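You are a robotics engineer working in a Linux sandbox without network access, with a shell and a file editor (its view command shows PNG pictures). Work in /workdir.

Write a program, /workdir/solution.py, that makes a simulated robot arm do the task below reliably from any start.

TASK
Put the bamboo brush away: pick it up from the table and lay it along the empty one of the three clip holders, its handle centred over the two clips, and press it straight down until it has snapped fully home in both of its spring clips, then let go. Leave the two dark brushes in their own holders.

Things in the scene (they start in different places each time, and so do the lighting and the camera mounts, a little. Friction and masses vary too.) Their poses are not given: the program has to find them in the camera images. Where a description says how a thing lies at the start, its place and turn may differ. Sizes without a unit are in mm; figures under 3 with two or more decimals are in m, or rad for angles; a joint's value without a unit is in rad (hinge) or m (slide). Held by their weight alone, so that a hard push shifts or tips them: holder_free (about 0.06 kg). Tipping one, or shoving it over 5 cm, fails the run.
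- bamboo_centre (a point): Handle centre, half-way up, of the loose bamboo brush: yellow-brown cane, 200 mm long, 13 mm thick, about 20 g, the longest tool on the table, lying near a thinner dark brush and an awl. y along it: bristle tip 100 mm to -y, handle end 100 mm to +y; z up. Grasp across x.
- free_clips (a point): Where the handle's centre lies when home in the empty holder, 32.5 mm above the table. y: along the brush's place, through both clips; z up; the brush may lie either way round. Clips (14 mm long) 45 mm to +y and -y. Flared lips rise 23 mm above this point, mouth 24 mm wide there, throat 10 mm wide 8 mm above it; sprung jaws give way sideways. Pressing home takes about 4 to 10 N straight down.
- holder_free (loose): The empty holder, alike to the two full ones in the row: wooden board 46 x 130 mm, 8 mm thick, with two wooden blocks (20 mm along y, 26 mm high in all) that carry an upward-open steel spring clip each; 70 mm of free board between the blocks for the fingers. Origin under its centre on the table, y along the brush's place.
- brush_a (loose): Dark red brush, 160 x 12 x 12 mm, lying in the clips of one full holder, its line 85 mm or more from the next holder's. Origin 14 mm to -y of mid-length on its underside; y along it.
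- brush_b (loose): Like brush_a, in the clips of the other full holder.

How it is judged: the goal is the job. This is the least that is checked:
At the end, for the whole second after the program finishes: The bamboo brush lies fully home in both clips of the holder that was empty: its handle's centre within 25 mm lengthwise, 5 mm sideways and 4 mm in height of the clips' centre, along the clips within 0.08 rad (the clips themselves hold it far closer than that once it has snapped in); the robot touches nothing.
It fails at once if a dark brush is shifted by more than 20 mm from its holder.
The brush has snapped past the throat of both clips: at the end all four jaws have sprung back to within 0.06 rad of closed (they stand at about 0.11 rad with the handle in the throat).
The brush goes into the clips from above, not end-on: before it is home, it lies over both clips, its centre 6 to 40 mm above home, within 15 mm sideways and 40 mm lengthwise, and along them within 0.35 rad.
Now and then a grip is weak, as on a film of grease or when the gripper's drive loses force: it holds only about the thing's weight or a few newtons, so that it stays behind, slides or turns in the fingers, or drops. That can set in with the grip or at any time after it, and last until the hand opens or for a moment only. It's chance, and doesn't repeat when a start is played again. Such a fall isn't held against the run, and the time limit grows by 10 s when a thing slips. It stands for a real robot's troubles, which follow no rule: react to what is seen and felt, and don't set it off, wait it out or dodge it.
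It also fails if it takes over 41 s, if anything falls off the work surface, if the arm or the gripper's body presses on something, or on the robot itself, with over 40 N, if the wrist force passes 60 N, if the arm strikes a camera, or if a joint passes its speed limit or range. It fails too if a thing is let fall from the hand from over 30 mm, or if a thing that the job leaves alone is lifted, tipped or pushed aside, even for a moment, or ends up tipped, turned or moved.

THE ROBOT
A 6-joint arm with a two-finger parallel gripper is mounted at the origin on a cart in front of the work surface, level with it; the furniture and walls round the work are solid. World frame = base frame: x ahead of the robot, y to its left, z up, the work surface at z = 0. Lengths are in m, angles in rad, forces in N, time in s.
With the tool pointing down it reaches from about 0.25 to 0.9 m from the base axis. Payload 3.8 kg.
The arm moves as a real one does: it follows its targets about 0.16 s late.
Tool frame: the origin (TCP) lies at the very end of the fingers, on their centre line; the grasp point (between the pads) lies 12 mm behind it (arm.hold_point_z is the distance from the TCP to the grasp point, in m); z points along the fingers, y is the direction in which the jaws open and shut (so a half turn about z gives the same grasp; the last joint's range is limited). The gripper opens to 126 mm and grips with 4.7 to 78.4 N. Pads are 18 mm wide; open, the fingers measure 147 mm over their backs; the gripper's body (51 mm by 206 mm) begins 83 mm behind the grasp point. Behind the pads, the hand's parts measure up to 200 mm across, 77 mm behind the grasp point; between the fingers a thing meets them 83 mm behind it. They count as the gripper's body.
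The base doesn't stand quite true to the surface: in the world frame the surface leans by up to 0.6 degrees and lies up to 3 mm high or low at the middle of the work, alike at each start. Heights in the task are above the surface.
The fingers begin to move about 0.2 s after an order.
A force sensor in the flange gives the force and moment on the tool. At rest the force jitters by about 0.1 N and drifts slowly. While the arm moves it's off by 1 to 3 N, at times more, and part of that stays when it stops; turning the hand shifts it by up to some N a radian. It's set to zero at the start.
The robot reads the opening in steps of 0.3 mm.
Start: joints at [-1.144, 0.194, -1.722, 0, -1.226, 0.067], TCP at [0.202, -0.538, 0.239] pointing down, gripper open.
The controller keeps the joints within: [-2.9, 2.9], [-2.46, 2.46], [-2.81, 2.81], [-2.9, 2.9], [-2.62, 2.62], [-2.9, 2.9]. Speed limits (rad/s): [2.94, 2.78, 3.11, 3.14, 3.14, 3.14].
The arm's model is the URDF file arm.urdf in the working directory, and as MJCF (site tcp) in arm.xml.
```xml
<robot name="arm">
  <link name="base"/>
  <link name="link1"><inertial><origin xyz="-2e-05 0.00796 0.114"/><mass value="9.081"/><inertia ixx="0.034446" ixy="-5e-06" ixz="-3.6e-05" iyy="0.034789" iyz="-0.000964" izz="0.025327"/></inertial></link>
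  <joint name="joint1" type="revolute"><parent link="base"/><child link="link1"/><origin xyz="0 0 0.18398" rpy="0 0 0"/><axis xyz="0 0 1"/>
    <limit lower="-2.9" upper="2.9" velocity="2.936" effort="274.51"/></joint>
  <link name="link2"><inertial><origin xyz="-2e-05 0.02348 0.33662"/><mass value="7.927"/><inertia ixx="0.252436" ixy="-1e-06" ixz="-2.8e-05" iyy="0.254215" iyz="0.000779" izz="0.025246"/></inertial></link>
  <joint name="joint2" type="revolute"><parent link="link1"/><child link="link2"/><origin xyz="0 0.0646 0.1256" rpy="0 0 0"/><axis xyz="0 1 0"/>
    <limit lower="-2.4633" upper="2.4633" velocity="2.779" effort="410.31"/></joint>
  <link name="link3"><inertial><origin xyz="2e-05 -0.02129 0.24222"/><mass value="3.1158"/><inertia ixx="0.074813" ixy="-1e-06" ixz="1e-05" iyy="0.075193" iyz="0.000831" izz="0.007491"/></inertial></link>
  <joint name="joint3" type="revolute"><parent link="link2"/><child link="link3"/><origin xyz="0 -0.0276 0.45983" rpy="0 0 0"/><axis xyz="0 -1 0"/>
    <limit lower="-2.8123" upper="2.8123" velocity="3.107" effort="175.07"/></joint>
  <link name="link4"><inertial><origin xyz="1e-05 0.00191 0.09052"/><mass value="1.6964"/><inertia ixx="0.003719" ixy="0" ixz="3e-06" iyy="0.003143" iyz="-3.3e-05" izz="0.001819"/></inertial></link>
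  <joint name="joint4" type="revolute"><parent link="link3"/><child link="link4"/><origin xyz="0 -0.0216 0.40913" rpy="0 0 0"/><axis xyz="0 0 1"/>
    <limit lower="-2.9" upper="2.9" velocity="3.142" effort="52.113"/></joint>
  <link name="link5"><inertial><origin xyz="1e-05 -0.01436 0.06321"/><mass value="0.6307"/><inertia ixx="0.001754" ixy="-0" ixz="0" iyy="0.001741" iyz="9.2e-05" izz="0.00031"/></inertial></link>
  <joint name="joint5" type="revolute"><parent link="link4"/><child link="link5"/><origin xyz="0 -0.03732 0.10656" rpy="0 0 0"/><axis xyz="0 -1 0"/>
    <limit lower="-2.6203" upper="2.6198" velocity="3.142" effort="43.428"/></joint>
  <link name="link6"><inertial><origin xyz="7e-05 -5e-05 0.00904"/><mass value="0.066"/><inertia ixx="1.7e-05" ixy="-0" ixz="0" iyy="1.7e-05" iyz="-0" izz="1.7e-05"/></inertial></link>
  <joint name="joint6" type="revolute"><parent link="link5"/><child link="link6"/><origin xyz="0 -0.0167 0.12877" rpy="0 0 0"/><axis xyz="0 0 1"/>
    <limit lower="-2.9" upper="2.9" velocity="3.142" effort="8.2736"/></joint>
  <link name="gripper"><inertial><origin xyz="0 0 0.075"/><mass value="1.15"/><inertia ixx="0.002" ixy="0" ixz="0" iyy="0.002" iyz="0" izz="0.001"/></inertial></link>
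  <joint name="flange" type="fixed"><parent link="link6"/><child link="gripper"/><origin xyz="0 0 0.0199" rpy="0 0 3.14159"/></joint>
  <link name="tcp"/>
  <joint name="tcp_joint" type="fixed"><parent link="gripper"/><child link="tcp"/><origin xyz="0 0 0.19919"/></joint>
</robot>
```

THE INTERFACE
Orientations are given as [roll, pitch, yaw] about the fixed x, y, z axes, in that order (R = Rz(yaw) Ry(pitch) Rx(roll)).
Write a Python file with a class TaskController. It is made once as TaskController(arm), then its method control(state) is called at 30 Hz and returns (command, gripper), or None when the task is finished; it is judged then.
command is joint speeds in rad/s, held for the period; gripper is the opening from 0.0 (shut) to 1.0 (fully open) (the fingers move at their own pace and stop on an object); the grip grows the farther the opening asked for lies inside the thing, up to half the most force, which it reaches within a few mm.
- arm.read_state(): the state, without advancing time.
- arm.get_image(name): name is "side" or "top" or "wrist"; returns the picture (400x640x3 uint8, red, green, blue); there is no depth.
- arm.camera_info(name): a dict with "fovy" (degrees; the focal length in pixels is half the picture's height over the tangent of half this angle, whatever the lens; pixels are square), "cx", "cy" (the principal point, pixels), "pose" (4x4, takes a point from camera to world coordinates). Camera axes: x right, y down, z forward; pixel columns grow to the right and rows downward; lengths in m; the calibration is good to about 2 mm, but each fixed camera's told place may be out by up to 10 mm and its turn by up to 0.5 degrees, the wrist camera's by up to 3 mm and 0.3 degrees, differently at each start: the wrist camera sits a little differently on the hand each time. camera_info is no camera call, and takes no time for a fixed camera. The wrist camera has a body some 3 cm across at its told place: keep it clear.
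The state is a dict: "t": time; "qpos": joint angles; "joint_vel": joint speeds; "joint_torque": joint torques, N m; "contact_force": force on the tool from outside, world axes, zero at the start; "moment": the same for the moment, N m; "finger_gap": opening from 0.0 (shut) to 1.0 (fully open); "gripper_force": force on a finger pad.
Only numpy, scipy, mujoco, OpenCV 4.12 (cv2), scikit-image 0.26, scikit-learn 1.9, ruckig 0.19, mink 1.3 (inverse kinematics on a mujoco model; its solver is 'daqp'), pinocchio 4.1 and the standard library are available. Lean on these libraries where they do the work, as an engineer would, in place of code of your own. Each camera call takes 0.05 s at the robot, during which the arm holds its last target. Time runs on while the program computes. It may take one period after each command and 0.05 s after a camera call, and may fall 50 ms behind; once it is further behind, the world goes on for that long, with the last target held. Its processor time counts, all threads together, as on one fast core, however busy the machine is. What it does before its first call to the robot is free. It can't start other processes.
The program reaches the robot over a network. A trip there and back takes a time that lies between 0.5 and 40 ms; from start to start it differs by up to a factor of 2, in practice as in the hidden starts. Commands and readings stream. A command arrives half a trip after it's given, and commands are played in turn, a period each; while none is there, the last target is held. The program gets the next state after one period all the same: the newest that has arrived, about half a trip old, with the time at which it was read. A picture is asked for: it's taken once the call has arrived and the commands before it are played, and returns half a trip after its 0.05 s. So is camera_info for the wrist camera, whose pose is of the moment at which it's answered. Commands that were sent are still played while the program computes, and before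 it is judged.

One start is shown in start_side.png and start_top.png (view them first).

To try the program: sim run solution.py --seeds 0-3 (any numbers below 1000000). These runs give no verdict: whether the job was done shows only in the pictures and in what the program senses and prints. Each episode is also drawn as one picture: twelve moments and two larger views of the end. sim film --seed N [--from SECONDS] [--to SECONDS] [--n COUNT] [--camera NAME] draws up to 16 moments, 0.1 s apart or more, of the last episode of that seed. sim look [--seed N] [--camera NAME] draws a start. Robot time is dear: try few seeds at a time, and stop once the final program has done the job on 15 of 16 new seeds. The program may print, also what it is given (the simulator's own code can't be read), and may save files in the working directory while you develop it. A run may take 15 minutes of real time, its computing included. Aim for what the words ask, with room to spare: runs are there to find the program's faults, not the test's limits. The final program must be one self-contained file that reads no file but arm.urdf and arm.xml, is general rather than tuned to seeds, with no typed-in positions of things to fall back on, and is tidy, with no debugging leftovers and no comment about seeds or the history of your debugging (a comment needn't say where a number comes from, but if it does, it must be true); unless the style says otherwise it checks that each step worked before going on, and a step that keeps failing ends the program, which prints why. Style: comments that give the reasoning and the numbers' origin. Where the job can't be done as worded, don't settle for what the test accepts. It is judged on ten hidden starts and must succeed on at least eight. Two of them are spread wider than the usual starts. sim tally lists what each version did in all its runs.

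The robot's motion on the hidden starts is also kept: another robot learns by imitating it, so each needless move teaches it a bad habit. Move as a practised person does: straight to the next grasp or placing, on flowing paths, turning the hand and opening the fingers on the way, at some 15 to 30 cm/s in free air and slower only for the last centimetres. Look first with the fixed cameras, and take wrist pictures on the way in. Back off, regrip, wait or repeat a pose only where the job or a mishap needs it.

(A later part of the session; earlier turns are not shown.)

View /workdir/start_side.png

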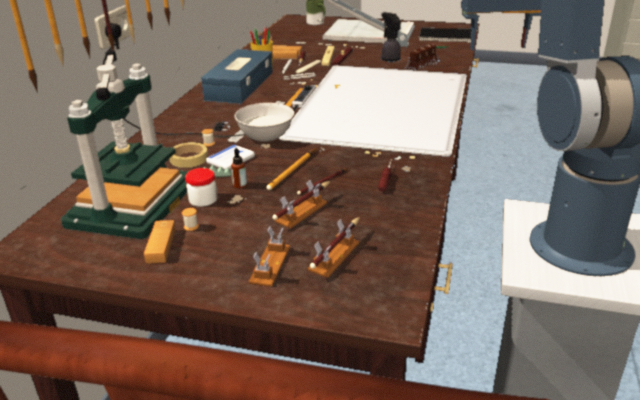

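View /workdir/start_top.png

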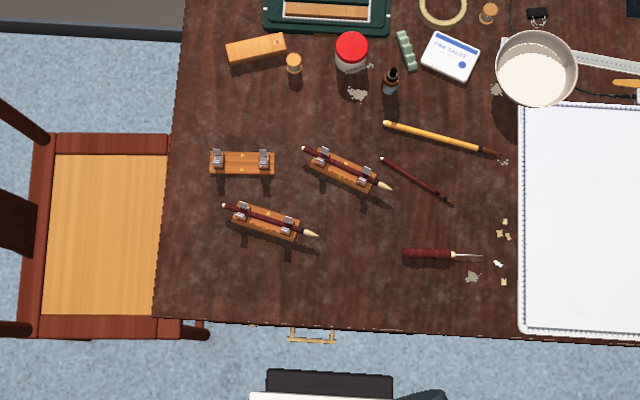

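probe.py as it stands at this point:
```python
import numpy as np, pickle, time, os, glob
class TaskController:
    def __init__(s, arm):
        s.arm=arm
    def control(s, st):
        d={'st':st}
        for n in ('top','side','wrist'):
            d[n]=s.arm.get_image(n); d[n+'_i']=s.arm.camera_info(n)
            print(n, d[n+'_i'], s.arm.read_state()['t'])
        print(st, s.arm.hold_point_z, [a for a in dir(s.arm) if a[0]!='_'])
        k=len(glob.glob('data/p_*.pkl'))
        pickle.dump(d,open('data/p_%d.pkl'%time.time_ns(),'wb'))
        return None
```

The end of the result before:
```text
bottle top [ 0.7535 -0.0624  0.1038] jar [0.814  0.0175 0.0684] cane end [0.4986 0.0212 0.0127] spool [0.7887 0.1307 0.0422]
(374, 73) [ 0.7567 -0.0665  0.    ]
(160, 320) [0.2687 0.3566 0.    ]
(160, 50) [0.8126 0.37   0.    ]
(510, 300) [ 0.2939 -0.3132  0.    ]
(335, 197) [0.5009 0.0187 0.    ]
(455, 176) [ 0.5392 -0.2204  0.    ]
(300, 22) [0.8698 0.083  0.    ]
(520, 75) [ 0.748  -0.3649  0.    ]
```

```bash
cd /workdir; cat > probe.py <<'E'
import numpy as np, pickle, time, cv2, mujoco, mink
from ruckig import Ruckig, InputParameter, OutputParameter, Synchronization
DT=1/30
def yel(im):
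    r,g,b=cv2.split(im.astype(np.float32)); return (g-b)/(r+g+b+15)
def Hm(i,z):
    f=200/np.tan(np.radians(i['fovy'])/2);K=np.array([[f,0,i['cx']],[0,f,i['cy']],[0,0,1]]);W=np.linalg.inv(i['pose'])[:3]
    return K@np.c_[W[:,0],W[:,1],W[:,2]*z+W[:,3]]
def blobs(im,i,z):
    n,l,s,_=cv2.connectedComponentsWithStats((cv2.GaussianBlur(yel(im),(0,0),.7)>0.1).astype(np.uint8));o=[]
    for k in range(1,n):
        if s[k,4]<150: continue
        v,u=np.nonzero(l==k);p=np.linalg.inv(Hm(i,z))@np.c_[u,v,u*0+1].T;p=(p[:2]/p[2]).T.astype(np.float32)
        c,(a,b),t=cv2.minAreaRect(p*1000);t=np.radians(t)
        if a<b:a,b,t=b,a,t+np.pi/2
        o.append((np.array(c)/1000,a,b,t%np.pi,(l==k)))
    return o
class Ax:
    def __init__(s,p,a,j):
        n=len(p);s.r=Ruckig(n,DT);s.i=InputParameter(n);s.o=OutputParameter(n);s.i.current_position=list(p);s.i.target_position=list(p);s.i.max_acceleration=a;s.i.max_jerk=j;s.i.max_velocity=[1]*n;s.i.synchronization=Synchronization.Phase
    def go(s,p,v): s.i.target_position=list(p);s.i.max_velocity=v
    def step(s):
        s.r.update(s.i,s.o);s.o.pass_to_input(s.i);return np.array(s.i.current_position)
    def left(s): return np.abs(np.array(s.i.target_position)-s.i.current_position).max()
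class TaskController:
    def __init__(s,arm):
        s.arm=arm;s.m=mujoco.MjModel.from_xml_path('arm.xml');s.c=mink.Configuration(s.m);s.d=mink.Configuration(s.m);s.task=mink.FrameTask('tcp','site',1,1);s.g=s.run();s.log=[];s.pics=[];s.grip=1;s.q=None
    def fk(s,q): s.d.update(q);return s.d.get_transform_frame_to_world('tcp','site').as_matrix()
    def control(s,st):
        s.st=st;s.T=s.fk(st['qpos'])
        if s.q is None:
            s.q=st['qpos'].copy();s.c.update(s.q);T=s.T
            s.h=Ax([T[0,3],T[1,3],np.arctan2(T[1,0],T[0,0])],[.8,.8,3],[4,4,15]);s.v=Ax([T[2,3]],[.8],[5])
        try: next(s.g)
        except StopIteration:
            pickle.dump((s.log,s.pics),open('data/q_%d.pkl'%time.time_ns(),'wb'));return None
        x,y,a=s.h.step();z,=s.v.step()
        T=np.array([[np.cos(a),np.sin(a),0,x],[np.sin(a),-np.cos(a),0,y],[0,0,-1,z],[0,0,0,1]])
        s.task.set_target(mink.SE3.from_matrix(T))
        for _ in range(3): s.c.integrate_inplace(mink.solve_ik(s.c,[s.task],DT,'daqp',damping=1e-9),DT)
        cmd=(s.c.q-s.q)/DT;s.q=s.c.q.copy()
        s.log.append(dict(st,tgt=[x,y,z,a],T=s.T,qt=s.q,grip=s.grip))
        return cmd,s.grip
    def pic(s,n,tag=''):
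        t0=s.arm.read_state()['t'];im=s.arm.get_image(n);st=s.arm.read_state();i=s.arm.camera_info(n)
        s.pics.append(dict(n=n,im=im,i=i,st=st,t0=t0,tag=tag,t2=s.arm.read_state()['t']));return im,i
    def wait(s,n):
        for _ in range(n): yield
    def done(s):
        while s.h.left()>1e-5 or s.v.left()>1e-5: yield
    def run(s):
        s.pic('wrist','start')
        im,i=s.pic('top');B=blobs(im,i,.008)
        b=min(B,key=lambda b:abs(b[1]-160)+3*abs(b[2]-13));h=min(B,key=lambda b:abs(b[1]-130)+3*abs(b[2]-46)+100*(b[0][0]>.76)+100*(b[4].sum()<950))
        print(b[:4],h[:4])
        V=[.25,.25,1]
        p=b[0]-.018*np.array([np.cos(b[3]),np.sin(b[3])])
        s.h.go([*p,b[3]-np.pi],V);s.v.go([.13],[.1]);s.grip=.3
        while s.h.left()>.06: yield
        s.pic('wrist','moving')
        while s.h.left()>.01: yield
        s.pic('wrist','moving')
        yield from s.done();yield from s.wait(15)
        im,i=s.pic('wrist','hover');b=min(blobs(im,i,.0065),key=lambda b:abs(b[1]-160)+3*abs(b[2]-13));print(b[:4])
        p=b[0]-.018*np.array([np.cos(b[3]),np.sin(b[3])])
        s.h.go([*p,b[3]-np.pi],V);s.v.go([.06],[.15])
        yield from s.done();yield from s.wait(10);s.pic('wrist','low')
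        s.v.go([.012],[.1]);yield from s.done();yield from s.wait(10)
        f0=s.st['contact_force'][2];s.v.go([-.008],[.01])
        while s.st['contact_force'][2]-f0<3 and s.v.left()>1e-5: yield
        z=s.T[2,3];print('touch',z)
        s.v.go([z+.001],[.05]);yield from s.wait(15);s.pic('wrist','down')
        s.grip=0;yield from s.wait(25);s.pic('wrist','gripped')
        s.v.go([.11],[.2]);yield from s.done();s.pic('wrist','lifted')
        s.h.go([*h[0],h[3]-np.pi],V)
        while s.h.left()>.06: yield
        s.pic('wrist','moving')
        while s.h.left()>.01: yield
        s.pic('wrist','moving')
        yield from s.done();yield from s.wait(15);s.pic('wrist','over');s.pic('top');s.pic('side')
        s.v.go([.075],[.1]);yield from s.done();yield from s.wait(10);s.pic('wrist','over2')
E
sim run probe.py --seeds 0; ls pics | head -30
cat > t3.py <<'E'
import cv2,numpy as np,pickle,glob,sys
np.set_printoptions(precision=4,suppress=True,linewidth=200)
log,pics=pickle.load(open(sorted(glob.glob('data/q_*'))[-1],'rb'))
ims=[p['im'][:,:,::-1] for p in pics if p['tag']!='start'][1:]
while len(ims)%3: ims.append(ims[0]*0)
cv2.imwrite('m.png',np.vstack([np.hstack(ims[i:i+3]) for i in range(0,len(ims),3)]))
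for p in pics: print(p['tag'],p['t0'],p['st']['t'],p['t2'])
for l in log[::3]: print('%.3f'%l['t'],np.array(l['tgt']),(l['T'][:3,3]-l['tgt'][:3])*1000,l['contact_force'].round(1),'%.1f %.1f'%(l['finger_gap']*126,l['gripper_force']))
E
python t3.py
```

View /workdir/m.png

```text
seed 0: ran (14.11 s, 0.05 s of it while the program computed)
  peaks (forces smoothed over 0.04 s; joint_speed as a share of its limit): {'wrist_N': 43.25, 'joint_speed': 0.3}
  printed:
    (array([ 0.46453384, -0.13817239]), 190.98281860351562, 14.026595115661621, np.float64(1.4885431317891997)) (array([0.55639587, 0.23504492]), 128.1247100830078, 44.4367561340332, np.float64(1.4171060992347508))
    (array([ 0.45969586, -0.13407664]), 195.73074340820312, 14.208735466003418, np.float64(1.509471982689751))
    touch 0.0006346804093053104
seed 0 drawn, picture: /workdir/pics/film_3_0.png
1 run
film_3_0.png
look_1.png
look_10.png
look_11.png
look_12.png
look_13.png
look_14.png
look_15.png
look_2.png
look_3.png
look_4.png
look_5.png
look_6.png
look_7.png
look_8.png
look_9.png
start 0.0 0.05 0.05
 0.05 0.1083 0.1083
moving 1.7083 1.7583 1.7583
moving 1.9917 2.0417 2.0417
hover 2.7417 2.7917 2.8
low 3.9333 3.9833 3.9833
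down 6.9833 7.0333 7.0333
gripped 7.8667 7.9167 7.925
lifted 8.8583 8.9083 8.9083
moving 10.475 10.525 10.525
moving 10.7917 10.8417 10.85
over 11.5833 11.6333 11.6333
 11.6333 11.6833 11.6833
 11.6833 11.7333 11.7333
over2 12.7 12.75 12.7583
0.000 [ 0.2022 -0.5377  0.2376 -1.211 ] [-0.0169 -0.0247  0.0309] [0. 0. 0.] 126.0 0.0
0.208 [ 0.2033 -0.5361  0.2357 -1.2128] [-0.843  -2.1013  2.5041] [-0.1 -0.1 -0. ] 126.0 0.0
0.308 [ 0.208  -0.5292  0.2283 -1.2208] [-5.5294 -8.9643  9.8325] [-0.1 -0.4 -0.2] 126.0 0.0
0.408 [ 0.218  -0.5146  0.2184 -1.2378] [-13.5291 -23.9647  18.7895] [-1.1 -1.5  1.2] 112.2 0.0
0.508 [ 0.2327 -0.4931  0.2084 -1.2627] [-22.5527 -36.6718  20.9104] [-1.3 -0.8  0. ] 90.6 0.0
0.608 [ 0.2496 -0.4684  0.1984 -1.2913] [-29.1778 -44.2898  20.1041] [-0.9 -0.8  0.2] 68.5 0.0
0.708 [ 0.2667 -0.4434  0.1884 -1.3202] [-31.6538 -47.7818  20.0416] [-1.3 -0.9  0.2] 46.0 0.0
0.808 [ 0.2838 -0.4184  0.1784 -1.3492] [-31.9975 -48.7369  20.3834] [-0.6 -1.  -0.2] 38.8 0.0
0.908 [ 0.3008 -0.3934  0.1684 -1.3782] [-31.828  -48.9157  20.6166] [ 0.3 -1.1 -0.9] 38.0 0.0
1.008 [ 0.3179 -0.3684  0.1584 -1.4071] [-31.6177 -48.9988  20.7233] [ 1.4 -0.1 -0.6] 37.7 0.0
1.108 [ 0.335  -0.3434  0.1484 -1.4361] [-31.44   -49.0636  20.757 ] [ 1.3  0.1 -0.8] 37.7 0.0
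1.208 [ 0.3521 -0.3184  0.1386 -1.465 ] [-31.2751 -49.1123  20.6217] [ 2.1  0.1 -0.5] 37.7 0.0
1.308 [ 0.3692 -0.2934  0.1317 -1.494 ] [-31.1323 -49.1347  17.6165] [ 0.  -0.1 -1. ] 37.7 0.0
1.408 [ 0.3863 -0.2684  0.13   -1.523 ] [-31.0292 -49.1241  11.0452] [ 1.7  0.3 -1. ] 37.7 0.0
1.508 [ 0.4034 -0.2434  0.13   -1.5519] [-31.0508 -49.0205   6.0935] [ 2.7 -0.5 -1. ] 37.7 0.0
1.608 [ 0.4205 -0.2184  0.13   -1.5809] [-30.7103 -49.1416   4.5021] [ 2.3 -0.  -0.2] 37.7 0.0
1.708 [ 0.437  -0.1942  0.13   -1.6089] [-30.4596 -48.0741   4.4971] [ 3.2 -1.   0. ] 37.7 0.0
1.858 [ 0.4506 -0.1743  0.13   -1.6319] [-24.9447 -33.9362   2.7799] [ 3.  -1.7 -0.6] 37.7 0.0
1.958 [ 0.4591 -0.1619  0.13   -1.6464] [-21.3433 -29.0414   2.7461] [ 3.3 -1.8 -0.5] 37.7 0.0
2.108 [ 0.4625 -0.1569  0.13   -1.6521] [ -8.5467 -11.8295   2.9888] [ 3.4 -0.2 -0.5] 37.7 0.0
2.208 [ 0.4631 -0.1561  0.13   -1.653 ] [-3.9602 -5.288   2.7832] [ 1.7 -0.6 -0.1] 37.7 0.0
2.308 [ 0.4631 -0.1561  0.13   -1.653 ] [-0.955  -1.9322  2.1963] [ 2.9 -0.6  0.1] 37.7 0.0
2.408 [ 0.4631 -0.1561  0.13   -1.653 ] [ 0.276  -1.0386  1.4971] [ 3.  -1.4 -0.9] 37.7 0.0
2.508 [ 0.4631 -0.1561  0.13   -1.653 ] [ 0.5801 -0.9149  1.0035] [ 2.7 -1.6 -0.8] 37.7 0.0
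2.608 [ 0.4631 -0.1561  0.13   -1.653 ] [ 0.7811 -0.8411  0.8173] [ 3.3 -1.6 -0.6] 37.7 0.0
2.708 [ 0.4631 -0.1561  0.13   -1.653 ] [ 1.0009 -0.6981  0.7847] [ 3.  -1.6 -0.5] 37.7 0.0
2.867 [ 0.4625 -0.1556  0.1292 -1.6506] [ 1.7692 -0.9587  1.6058] [ 2.8 -1.7 -0.3] 37.7 0.0
2.967 [ 0.4603 -0.1536  0.1234 -1.6399] [ 4.0797 -2.8509  7.359 ] [ 3.1 -1.5 -0.1] 37.7 0.0
3.067 [ 0.4587 -0.1521  0.111  -1.6325] [ 5.7891 -3.6043 19.6239] [ 4.2 -1.5  0.6] 37.7 0.0
3.167 [ 0.4586 -0.152   0.0961 -1.6321] [ 5.9809 -2.4155 28.4975] [ 3.4 -1.3  0.3] 37.7 0.0
3.267 [ 0.4586 -0.152   0.0811 -1.6321] [ 3.0227 -0.8294 29.4717] [ 3.  -1.1  1. ] 37.7 0.0
3.367 [ 0.4586 -0.152   0.068  -1.6321] [ 0.6634 -0.0506 26.2654] [ 2.5 -2.4 -0.3] 37.7 0.0
3.467 [ 0.4586 -0.152   0.0612 -1.6321] [ 0.0489  0.0993 18.1731] [ 2.3 -0.4 -0. ] 37.7 0.0
3.567 [ 0.4586 -0.152   0.06   -1.6321] [-0.2578  0.1712  7.7731] [ 2.8 -2.  -0.7] 37.7 0.0
3.667 [ 0.4586 -0.152   0.06   -1.6321] [-0.4238  0.2211  1.8958] [ 2.7 -1.3 -0.9] 37.7 0.0
3.767 [ 0.4586 -0.152   0.06   -1.6321] [ 0.4405 -0.0004  0.9176] [ 2.8 -1.2 -0.2] 37.7 0.0
3.867 [ 0.4586 -0.152   0.06   -1.6321] [ 1.0079 -0.134   0.923 ] [ 2.7 -1.5 -0.3] 37.7 0.0
4.017 [ 0.4586 -0.152   0.0598 -1.6321] [ 1.2076 -0.1841  1.1606] [ 2.3 -1.1 -0.2] 37.7 0.0
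4.117 [ 0.4586 -0.152   0.0562 -1.6321] [ 1.3212 -0.2109  4.7465] [ 2.7 -1.4 -0.1] 37.7 0.0
4.217 [ 0.4586 -0.152   0.0475 -1.6321] [ 1.6488 -0.2962 12.7695] [ 3.3 -1.1  0.8] 37.7 0.0
4.317 [ 0.4586 -0.152   0.0375 -1.6321] [ 2.0319 -0.3849 18.2557] [ 2.8 -0.9  0.1] 37.7 0.0
4.417 [ 0.4586 -0.152   0.0275 -1.6321] [ 1.5682 -0.2729 19.2971] [ 2.5 -0.6  0.1] 37.7 0.0
4.517 [ 0.4586 -0.152   0.018  -1.6321] [ 0.7462 -0.0739 18.1331] [ 2.7 -1.3 -0.2] 37.7 0.0
4.617 [ 0.4586 -0.152   0.0127 -1.6321] [ 0.3706  0.0144 13.1619] [ 2.2 -1.4 -0.2] 37.7 0.0
4.717 [ 0.4586 -0.152   0.012  -1.6321] [0.0024 0.1052 5.5265] [ 2.9 -1.3 -0.1] 37.7 0.0
4.817 [ 0.4586 -0.152   0.012  -1.6321] [-0.1914  0.1567  1.2184] [ 2.8 -1.2 -0.8] 37.7 0.0
4.917 [ 0.4586 -0.152   0.012  -1.6321] [ 0.4604 -0.0043  0.5829] [ 3.1 -1.   0. ] 37.7 0.0
5.017 [ 0.4586 -0.152   0.012  -1.6321] [ 0.7713 -0.0791  0.5758] [ 2.5 -1.2 -0.4] 37.7 0.0
5.117 [ 0.4586 -0.152   0.0118 -1.6321] [ 0.8608 -0.104   0.8083] [ 2.6 -1.2 -0.3] 37.7 0.0
5.217 [ 0.4586 -0.152   0.0108 -1.6321] [ 0.9424 -0.1189  1.7995] [ 2.6 -1.4 -0. ] 37.7 0.0
5.317 [ 0.4586 -0.152   0.0098 -1.6321] [ 1.3281 -0.215   2.7962] [ 2.7 -1.2 -0.6] 37.7 0.0
5.417 [ 0.4586 -0.152   0.0088 -1.6321] [ 1.704  -0.3041  3.3765] [ 2.6 -1.  -0.4] 37.7 0.0
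5.517 [ 0.4586 -0.152   0.0078 -1.6321] [ 1.6393 -0.2924  3.1515] [ 2.6 -1.7  0. ] 37.7 0.0
5.617 [ 0.4586 -0.152   0.0068 -1.6321] [ 1.2067 -0.1884  2.7168] [ 2.4 -1.   0.1] 37.7 0.0
5.717 [ 0.4586 -0.152   0.0058 -1.6321] [ 0.6738 -0.0554  2.3793] [ 3.2 -1.5 -0.5] 37.7 0.0
5.817 [ 0.4586 -0.152   0.0048 -1.6321] [ 0.7287 -0.0708  2.3881] [ 3.1 -1.  -0.1] 37.7 0.0
5.917 [ 0.4586 -0.152   0.0038 -1.6321] [ 0.9014 -0.1123  2.4728] [ 3.4 -1.4 -0. ] 37.7 0.0
6.017 [ 0.4586 -0.152   0.0028 -1.6321] [ 1.0603 -0.1501  2.5517] [ 2.9 -0.8 -0.1] 37.7 0.0
6.117 [ 0.4586 -0.152   0.0018 -1.6321] [ 1.2005 -0.1846  2.6132] [ 2.9 -0.8 -0.6] 37.7 0.0
6.217 [ 0.4586 -0.152   0.0008 -1.6321] [ 1.2442 -0.1982  2.6232] [ 3.3 -1.6 -0.2] 37.7 0.0
6.317 [ 0.4586 -0.152  -0.0002 -1.6321] [ 0.6836 -0.0589  2.3711] [ 2.9 -1.1 -0.1] 37.7 0.0
6.417 [ 0.4586 -0.152  -0.0012 -1.6321] [ 0.6316 -0.0479  2.3407] [ 2.9 -1.  -0.3] 37.7 0.0
6.517 [ 0.4586 -0.152  -0.002  -1.6321] [ 0.7122 -0.0674  2.5399] [-3.   2.3 32. ] 37.7 16.1
6.617 [ 0.4586 -0.152  -0.0003 -1.6321] [ 0.7162 -0.0759  0.8183] [-4.9  3.8 41.8] 37.7 20.8
6.717 [ 0.4586 -0.152   0.0016 -1.6321] [ 0.7223 -0.0769 -1.016 ] [-5.3  3.4 42.3] 37.7 21.1
6.817 [ 0.4586 -0.152   0.0016 -1.6321] [ 0.7194 -0.0762 -1.1002] [-4.9  3.6 42.2] 37.7 21.1
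6.917 [ 0.4586 -0.152   0.0016 -1.6321] [ 0.721  -0.0714 -1.1   ] [-5.2  3.4 42.2] 37.7 21.1
7.067 [ 0.4586 -0.152   0.0016 -1.6321] [ 0.7244 -0.0744 -1.0969] [-5.   3.5 42.3] 37.7 21.1
7.167 [ 0.4586 -0.152   0.0016 -1.6321] [ 0.7203 -0.0728 -1.0998] [-5.   3.6 42.4] 37.7 21.1
7.267 [ 0.4586 -0.152   0.0016 -1.6321] [ 0.8617 -0.128  -1.0834] [-1.5  0.3 36.2] 35.4 18.1
7.367 [ 0.4586 -0.152   0.0016 -1.6321] [ 0.8855 -0.1409 -1.0758] [-0.2 -0.6 34.7] 17.3 17.4
7.467 [ 0.4586 -0.152   0.0016 -1.6321] [ 0.9121 -0.1353 -1.0735] [ 0.5 -1.1 34.2] 12.7 43.4
7.567 [ 0.4586 -0.152   0.0016 -1.6321] [ 0.9047 -0.14   -1.0722] [ 0.5 -0.9 34.3] 12.7 43.4
7.667 [ 0.4586 -0.152   0.0016 -1.6321] [ 0.9038 -0.1386 -1.0723] [ 0.5 -0.8 33.9] 12.7 43.4
7.767 [ 0.4586 -0.152   0.0016 -1.6321] [ 0.8926 -0.1382 -1.0802] [ 0.6 -0.9 34.2] 12.7 43.4
7.867 [ 0.4586 -0.152   0.0017 -1.6321] [ 0.9008 -0.139  -1.1065] [ 0.5 -0.9 34.2] 12.7 43.4
8.025 [ 0.4586 -0.152   0.0036 -1.6321] [ 0.9017 -0.1385 -3.0489] [ 0.6 -1.  34.2] 12.7 43.4
8.125 [ 0.4586 -0.152   0.0119 -1.6321] [  0.9001  -0.1352 -11.332 ] [ 0.5 -0.8 33.4] 12.7 43.2
8.225 [ 0.4586 -0.152   0.0277 -1.6321] [ -0.063    0.1198 -25.7827] [ 3.2 -1.4 -0.2] 12.7 39.2
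8.325 [ 0.4586 -0.152   0.0473 -1.6321] [ -3.7037   1.014  -37.4422] [ 2.8 -2.8 -1. ] 12.7 39.2
8.425 [ 0.4586 -0.152   0.0673 -1.6321] [ -5.2097   1.3867 -41.3422] [ 2.7 -1.6 -0.7] 12.7 39.2
8.525 [ 0.4586 -0.152   0.0867 -1.6321] [ -4.0306   1.0981 -40.852 ] [ 2.5 -0.6 -1.3] 12.7 39.2
8.625 [ 0.4586 -0.152   0.1015 -1.6321] [ -3.003    0.8435 -35.5432] [ 2.7 -2.4 -1.3] 12.7 39.2
8.725 [ 0.4586 -0.152   0.1086 -1.6321] [ -2.2174   0.6584 -24.3368] [ 3.7 -1.1  0.5] 12.7 39.2
8.825 [ 0.4586 -0.152   0.11   -1.6321] [ -1.4744   0.471  -11.9711] [ 2.7 -0.8 -0.9] 12.7 39.2
8.975 [ 0.4588 -0.1514  0.11   -1.6323] [-0.2541 -0.5292 -2.4036] [ 2.9 -2.3  0.1] 12.7 39.2
9.075 [ 0.4599 -0.1467  0.11   -1.6334] [-1.5692 -5.1618 -1.3145] [ 2.3 -1.9 -0.5] 12.7 39.2
9.175 [ 0.463  -0.1347  0.11   -1.6363] [ -4.533  -16.1466  -1.0634] [ 2.5 -2.1 -0.3] 12.7 39.2
9.275 [ 0.4679 -0.1152  0.11   -1.6409] [ -7.4318 -29.6326  -0.4629] [ 2.6 -2.2  0.4] 12.7 39.2
9.375 [ 0.474  -0.0911  0.11   -1.6467] [ -9.1877 -40.3273   0.3592] [ 2.6 -2.4 -0.2] 12.7 39.2
9.475 [ 0.4803 -0.0661  0.11   -1.6526] [-10.261  -45.5625   0.6029] [ 3.5 -2.8 -0.2] 12.7 39.2
9.575 [ 0.4866 -0.0411  0.11   -1.6586] [-10.8202 -47.0102   1.0944] [ 3.  -1.6 -0.7] 12.7 39.2
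9.675 [ 0.4929 -0.0161  0.11   -1.6646] [-10.0122 -47.2164   3.2591] [ 3.6 -2.6  0.7] 12.7 39.2
9.775 [ 0.4993  0.0089  0.11   -1.6705] [ -9.3772 -47.094    4.8268] [ 3.2 -1.7 -0.4] 12.7 39.2
9.875 [ 0.5056  0.0339  0.11   -1.6765] [ -9.3307 -46.9522   5.0159] [ 2.7 -1.7 -0.1] 12.7 39.2
9.975 [ 0.5119  0.0589  0.11   -1.6825] [ -9.4605 -46.8492   4.9332] [ 1.7 -1.2 -0.5] 12.7 39.2
10.075 [ 0.5182  0.0839  0.11   -1.6884] [ -9.5156 -46.7464   4.9703] [ 3.1 -0.5 -0.8] 12.7 39.2
10.175 [ 0.5245  0.1089  0.11   -1.6944] [ -9.529  -46.6301   5.0825] [ 3.  -1.5 -0.7] 12.7 39.2
10.275 [ 0.5308  0.1339  0.11   -1.7004] [ -9.5665 -46.5309   5.1943] [ 2.6 -2.7 -0.4] 12.7 39.2
10.375 [ 0.5372  0.1589  0.11   -1.7063] [ -9.6135 -46.4266   5.3034] [ 3.4 -1.7 -0.9] 12.7 39.2
10.475 [ 0.5434  0.1838  0.11   -1.7123] [ -9.6415 -46.2333   5.4268] [ 3.9 -1.4  0.1] 12.7 39.2
10.625 [ 0.5492  0.2066  0.11   -1.7177] [ -6.9561 -35.7608   5.5   ] [ 4.1 -2.2  0. ] 12.7 39.2
10.725 [ 0.5534  0.2234  0.11   -1.7217] [ -7.2028 -34.1419   5.4335] [ 3.6 -2.4 -0.1] 12.7 39.2
10.883 [ 0.5557  0.2323  0.11   -1.7238] [ -1.6338 -13.7061   5.4267] [ 3.9 -0.6  0.4] 12.7 39.2
10.983 [ 0.5564  0.2349  0.11   -1.7245] [-0.5121 -6.9998  3.7056] [ 4.1 -1.7 -0.7] 12.7 39.2
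11.083 [ 0.5564  0.235   0.11   -1.7245] [-0.2466 -2.6468  1.9394] [ 3.2 -2.  -1.3] 12.7 39.2
11.183 [ 0.5564  0.235   0.11   -1.7245] [ 0.1802 -0.7476  1.2291] [ 3.1 -1.8 -1.1] 12.7 39.2
11.283 [ 0.5564  0.235   0.11   -1.7245] [ 0.415  -0.3552  1.1115] [ 2.9 -2.2 -0.9] 12.7 39.2
11.383 [ 0.5564  0.235   0.11   -1.7245] [ 0.5488 -0.2839  1.1169] [ 2.6 -2.1 -0.9] 12.7 39.2
11.483 [ 0.5564  0.235   0.11   -1.7245] [ 0.6719 -0.2201  1.0666] [ 2.8 -1.9 -1.1] 12.7 39.2
11.583 [ 0.5564  0.235   0.11   -1.7245] [ 0.7592 -0.1857  1.0123] [ 3. -2. -1.] 12.7 39.2
11.833 [ 0.5564  0.235   0.108  -1.7245] [0.5603 0.4332 2.8173] [ 3.3 -1.9 -0.9] 12.7 39.2
11.933 [ 0.5564  0.235   0.1007 -1.7245] [0.412  0.5262 9.7912] [ 4.1 -1.9 -0.4] 12.7 39.2
12.033 [ 0.5564  0.235   0.0908 -1.7245] [ 0.026   0.3391 17.3873] [ 2.6 -2.8 -0.6] 12.7 39.2
12.133 [ 0.5564  0.235   0.0813 -1.7245] [ 3.1926  1.9181 21.1403] [ 3.9 -1.5  0.1] 12.7 39.2
12.233 [ 0.5564  0.235   0.0758 -1.7245] [ 2.9483  1.7976 16.4006] [ 3.6 -1.3  0.5] 12.7 39.2
12.333 [ 0.5564  0.235   0.075  -1.7245] [0.7088 0.6804 6.8411] [ 3.6 -1.2  0.1] 12.7 39.2
12.433 [ 0.5564  0.235   0.075  -1.7245] [-0.3061  0.1665  1.4681] [ 3.3 -1.4 -1.1] 12.7 39.2
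12.533 [ 0.5564  0.235   0.075  -1.7245] [0.288  0.4729 0.7686] [ 4.1 -1.  -0. ] 12.7 39.2
12.633 [ 0.5564  0.235   0.075  -1.7245] [0.6239 0.6307 0.7467] [ 3.7 -1.3 -0.1] 12.7 39.2
```

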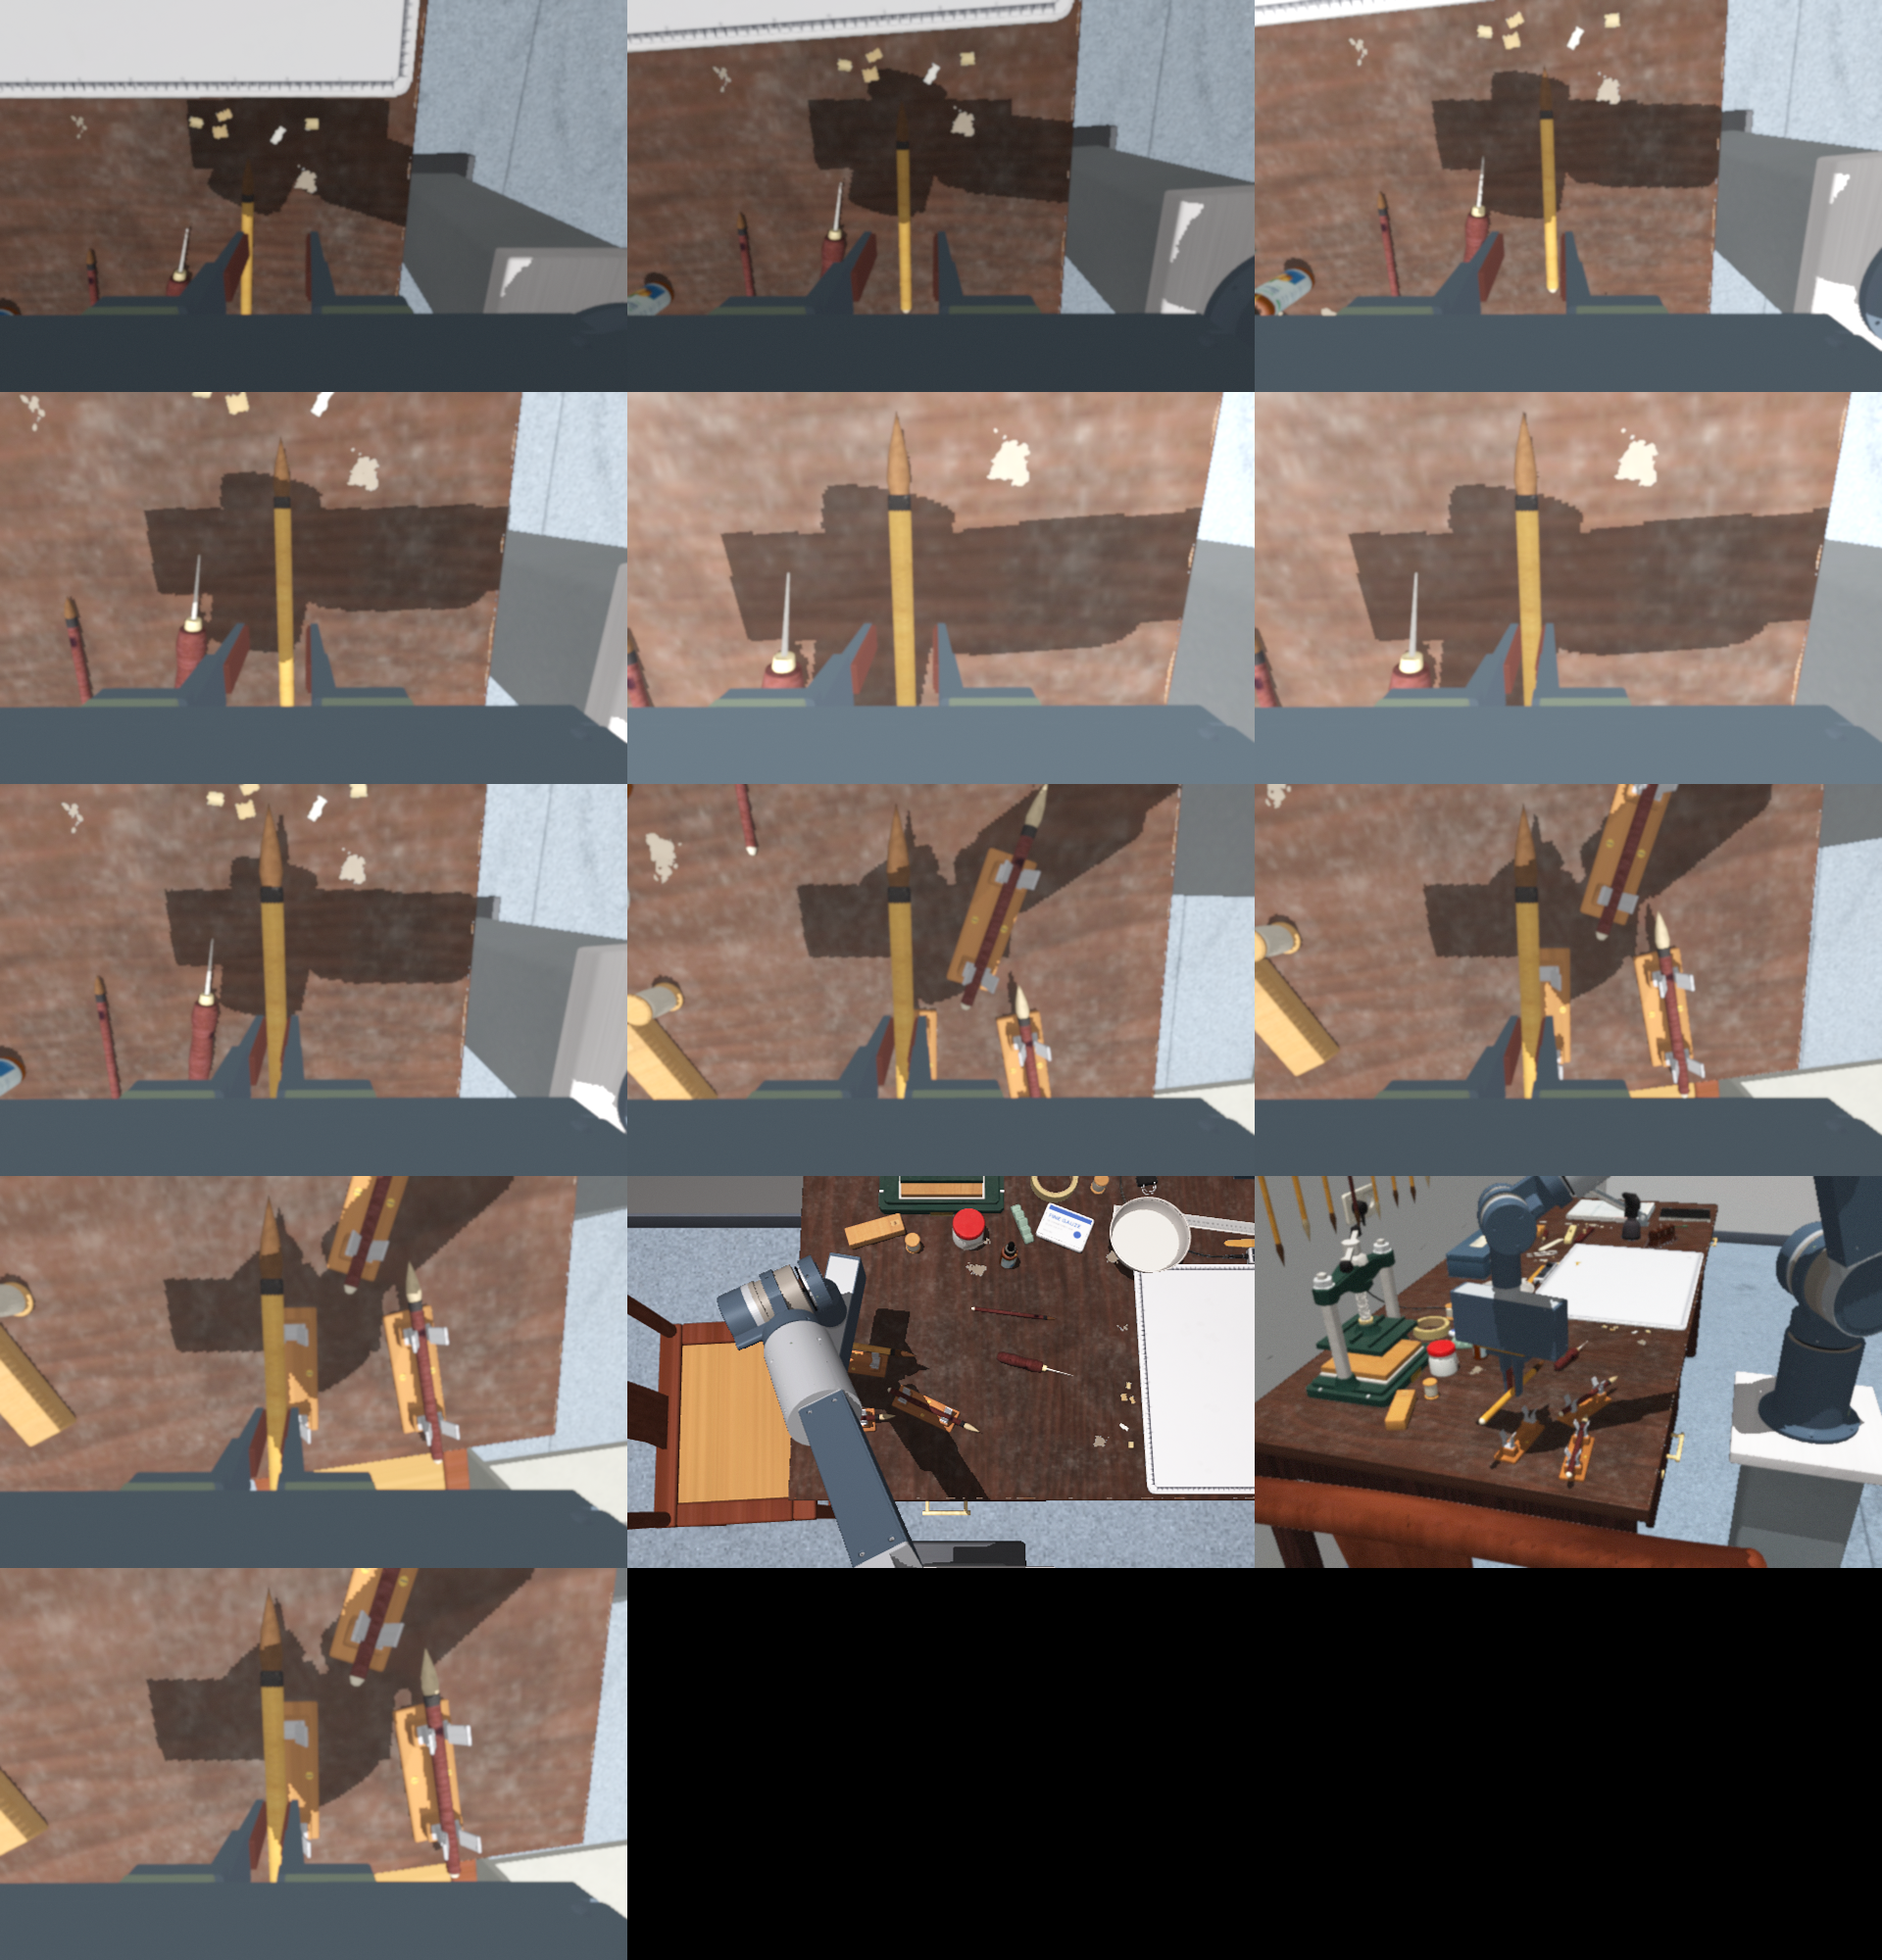

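```bash
cd /workdir; cp data/$(ls data | grep q_ | tail -1) data/first.pkl; python - <<'E'
s=open('probe.py').read()
s=s[:s.index('    def run(s):')]+'''    def run(s):
        s.grip=0.1
        for p in [(.36,-.22),(.66,-.25),(.62,.06),(.66,.29),(.33,.30),(.33,0.0)]:
            s.h.go([*p,-1.57],[.3,.3,1]);s.v.go([.09],[.15]);yield from s.done()
            s.v.go([.008],[.15]);yield from s.done();yield from s.wait(8)
            f0=s.st['contact_force'][2];s.v.go([-.008],[.004])
            while s.st['contact_force'][2]-f0<3 and s.v.left()>1e-5: yield
            print('touch',s.T[:3,3].round(5),s.st['contact_force'][2]-f0)
            s.v.go([.09],[.2]);yield from s.done()
'''
open('probe2.py','w').write(s)
E
sim run probe2.py --seeds 0
cat > t4.py <<'E'
import cv2,numpy as np,pickle,mink,mujoco
from probe import *
np.set_printoptions(precision=4,suppress=True,linewidth=200)
log,pics=pickle.load(open('data/first.pkl','rb'))
c=TaskController(None)
mount=np.linalg.inv(c.fk(pics[0]['st']['qpos']))@pics[0]['i']['pose']
S=sorted([(l['t'],l['qpos']) for l in log]+[(p['st']['t'],p['st']['qpos']) for p in pics],key=lambda a:a[0])
ts=np.array([a[0] for a in S]);qs=np.array([a[1] for a in S])
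def pose(t): return c.fk(np.array([np.interp(t,ts,qs[:,k]) for k in range(6)]))@mount
out=[]
for p in pics[2:7]:
  for dt in (0,-.025,-.05,-.075):
    i=dict(p['i'],pose=pose(p['st']['t']+dt))
    A=np.array([[0,.0005,.46-.03],[.0005,0,-.27],[0,0,1]])
    w=cv2.warpPerspective(p['im'],Hm(i,.007)@A,(500,120),flags=cv2.INTER_LINEAR|cv2.WARP_INVERSE_MAP)
    Y=yel(w);m=(Y>.13).sum(0)>10; e=np.nonzero(m[1:]&~m[:-1])[0]; col=Y[:,200]>.12
    print(p['tag'],dt,e*.5,np.nonzero(col)[0].mean()*.5,col.sum()*.5, (pose(p['st']['t'])-p['i']['pose'])[:3,3]*1000)
    if dt==0: out.append(w)
    if p['tag']!='moving': 
        if p['tag']=='hover': print([ (k*.5,round(float(Y[int(np.nonzero(col)[0].mean()+(k-200)*0.06),k]),2)) for k in range(20,500,4)])
        break
cv2.imwrite('m.png',cv2.resize(np.vstack(out)[:,:,::-1],None,fx=2,fy=2))
E
python t4.py
```

View /workdir/m.png

```text
seed 0: ran (39.07 s)
  peaks (forces smoothed over 0.04 s; joint_speed as a share of its limit): {'wrist_N': 27.23, 'joint_speed': 0.34}
  printed:
    touch [ 0.36117 -0.22038  0.00131] 11.199458454166312
    touch [ 0.66113 -0.25032  0.00182] 4.303698394756869
    touch [ 0.62056  0.06036 -0.00143] 6.413078216304425
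    touch [ 0.66085  0.29064 -0.00377] 3.49423433966958
    touch [ 0.33053  0.30123 -0.00408] 9.325540735158862
    touch [ 3.3112e-01 -1.0000e-04 -9.1000e-04] 8.784622782512745
seed 0 drawn, picture: /workdir/pics/film_4_0.png
1 run
moving 0 [ 54.  100.5 104.  120.5] 29.75 6.0 [ 0.0016  0.002  -0.0031]
moving -0.025 [ 47.5  92.   95.  114.5] 26.0 5.5 [ 0.0016  0.002  -0.0031]
moving -0.05 [ 41.5  89.5 107.5] 22.0 4.5 [ 0.0016  0.002  -0.0031]
moving -0.075 [ 35.5  80.5 101.5] 17.75 5.0 [ 0.0016  0.002  -0.0031]
moving 0 [47.5] 32.75 13.0 [ 0.0058  0.0025 -0.0025]
moving -0.025 [43.5] 30.0 13.5 [ 0.0058  0.0025 -0.0025]
moving -0.05 [39.5] 27.0 13.5 [ 0.0058  0.0025 -0.0025]
moving -0.075 [35.] 24.0 13.5 [ 0.0058  0.0025 -0.0025]
hover 0 [38.5] 27.5 12.5 [ 0.0018 -0.0031 -0.0023]
[(10.0, 0.09), (12.0, 0.08), (14.0, 0.08), (16.0, 0.09), (18.0, 0.08), (20.0, 0.09), (22.0, 0.08), (24.0, 0.09), (26.0, 0.09), (28.0, 0.09), (30.0, 0.05), (32.0, 0.0), (34.0, 0.0), (36.0, 0.01), (38.0, 0.09), (40.0, 0.15), (42.0, 0.16), (44.0, 0.16), (46.0, 0.16), (48.0, 0.16), (50.0, 0.16), (52.0, 0.16), (54.0, 0.15), (56.0, 0.16), (58.0, 0.16), (60.0, 0.16), (62.0, 0.15), (64.0, 0.15), (66.0, 0.15), (68.0, 0.16), (70.0, 0.16), (72.0, 0.16), (74.0, 0.16), (76.0, 0.16), (78.0, 0.16), (80.0, 0.15), (82.0, 0.16), (84.0, 0.16), (86.0, 0.15), (88.0, 0.16), (90.0, 0.15), (92.0, 0.15), (94.0, 0.16), (96.0, 0.16), (98.0, 0.15), (100.0, 0.16), (102.0, 0.16), (104.0, 0.16), (106.0, 0.16), (108.0, 0.15), (110.0, 0.15), (112.0, 0.15), (114.0, 0.16), (116.0, 0.16), (118.0, 0.16), (120.0, 0.15), (122.0, 0.16), (124.0, 0.16), (126.0, 0.16), (128.0, 0.16), (130.0, 0.16), (132.0, 0.16), (134.0, 0.16), (136.0, 0.17), (138.0, 0.16), (140.0, 0.16), (142.0, 0.16), (144.0, 0.16), (146.0, 0.16), (148.0, 0.16), (150.0, 0.16), (152.0, 0.16), (154.0, 0.16), (156.0, 0.15), (158.0, 0.15), (160.0, 0.15), (162.0, 0.15), (164.0, 0.15), (166.0, 0.15), (168.0, 0.15), (170.0, 0.15), (172.0, 0.15), (174.0, 0.15), (176.0, 0.15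), (178.0, 0.15), (180.0, 0.15), (182.0, 0.15), (184.0, 0.15), (186.0, 0.15), (188.0, 0.15), (190.0, 0.15), (192.0, 0.16), (194.0, 0.15), (196.0, 0.15), (198.0, 0.15), (200.0, 0.15), (202.0, 0.15), (204.0, 0.15), (206.0, 0.15), (208.0, 0.15), (210.0, 0.15), (212.0, 0.15), (214.0, 0.15), (216.0, 0.15), (218.0, 0.15), (220.0, 0.15), (222.0, 0.15), (224.0, 0.15), (226.0, 0.14), (228.0, 0.15), (230.0, 0.15), (232.0, 0.14), (234.0, 0.08), (236.0, 0.03), (238.0, 0.03), (240.0, 0.04), (242.0, 0.04), (244.0, 0.04), (246.0, 0.04), (248.0, 0.04)]
low 0 [38.5] 27.5 12.5 [-0.0018  0.0032 -0.0072]
down 0 [39.] 27.25 13.0 [-0.0007  0.0037 -0.0087]
```

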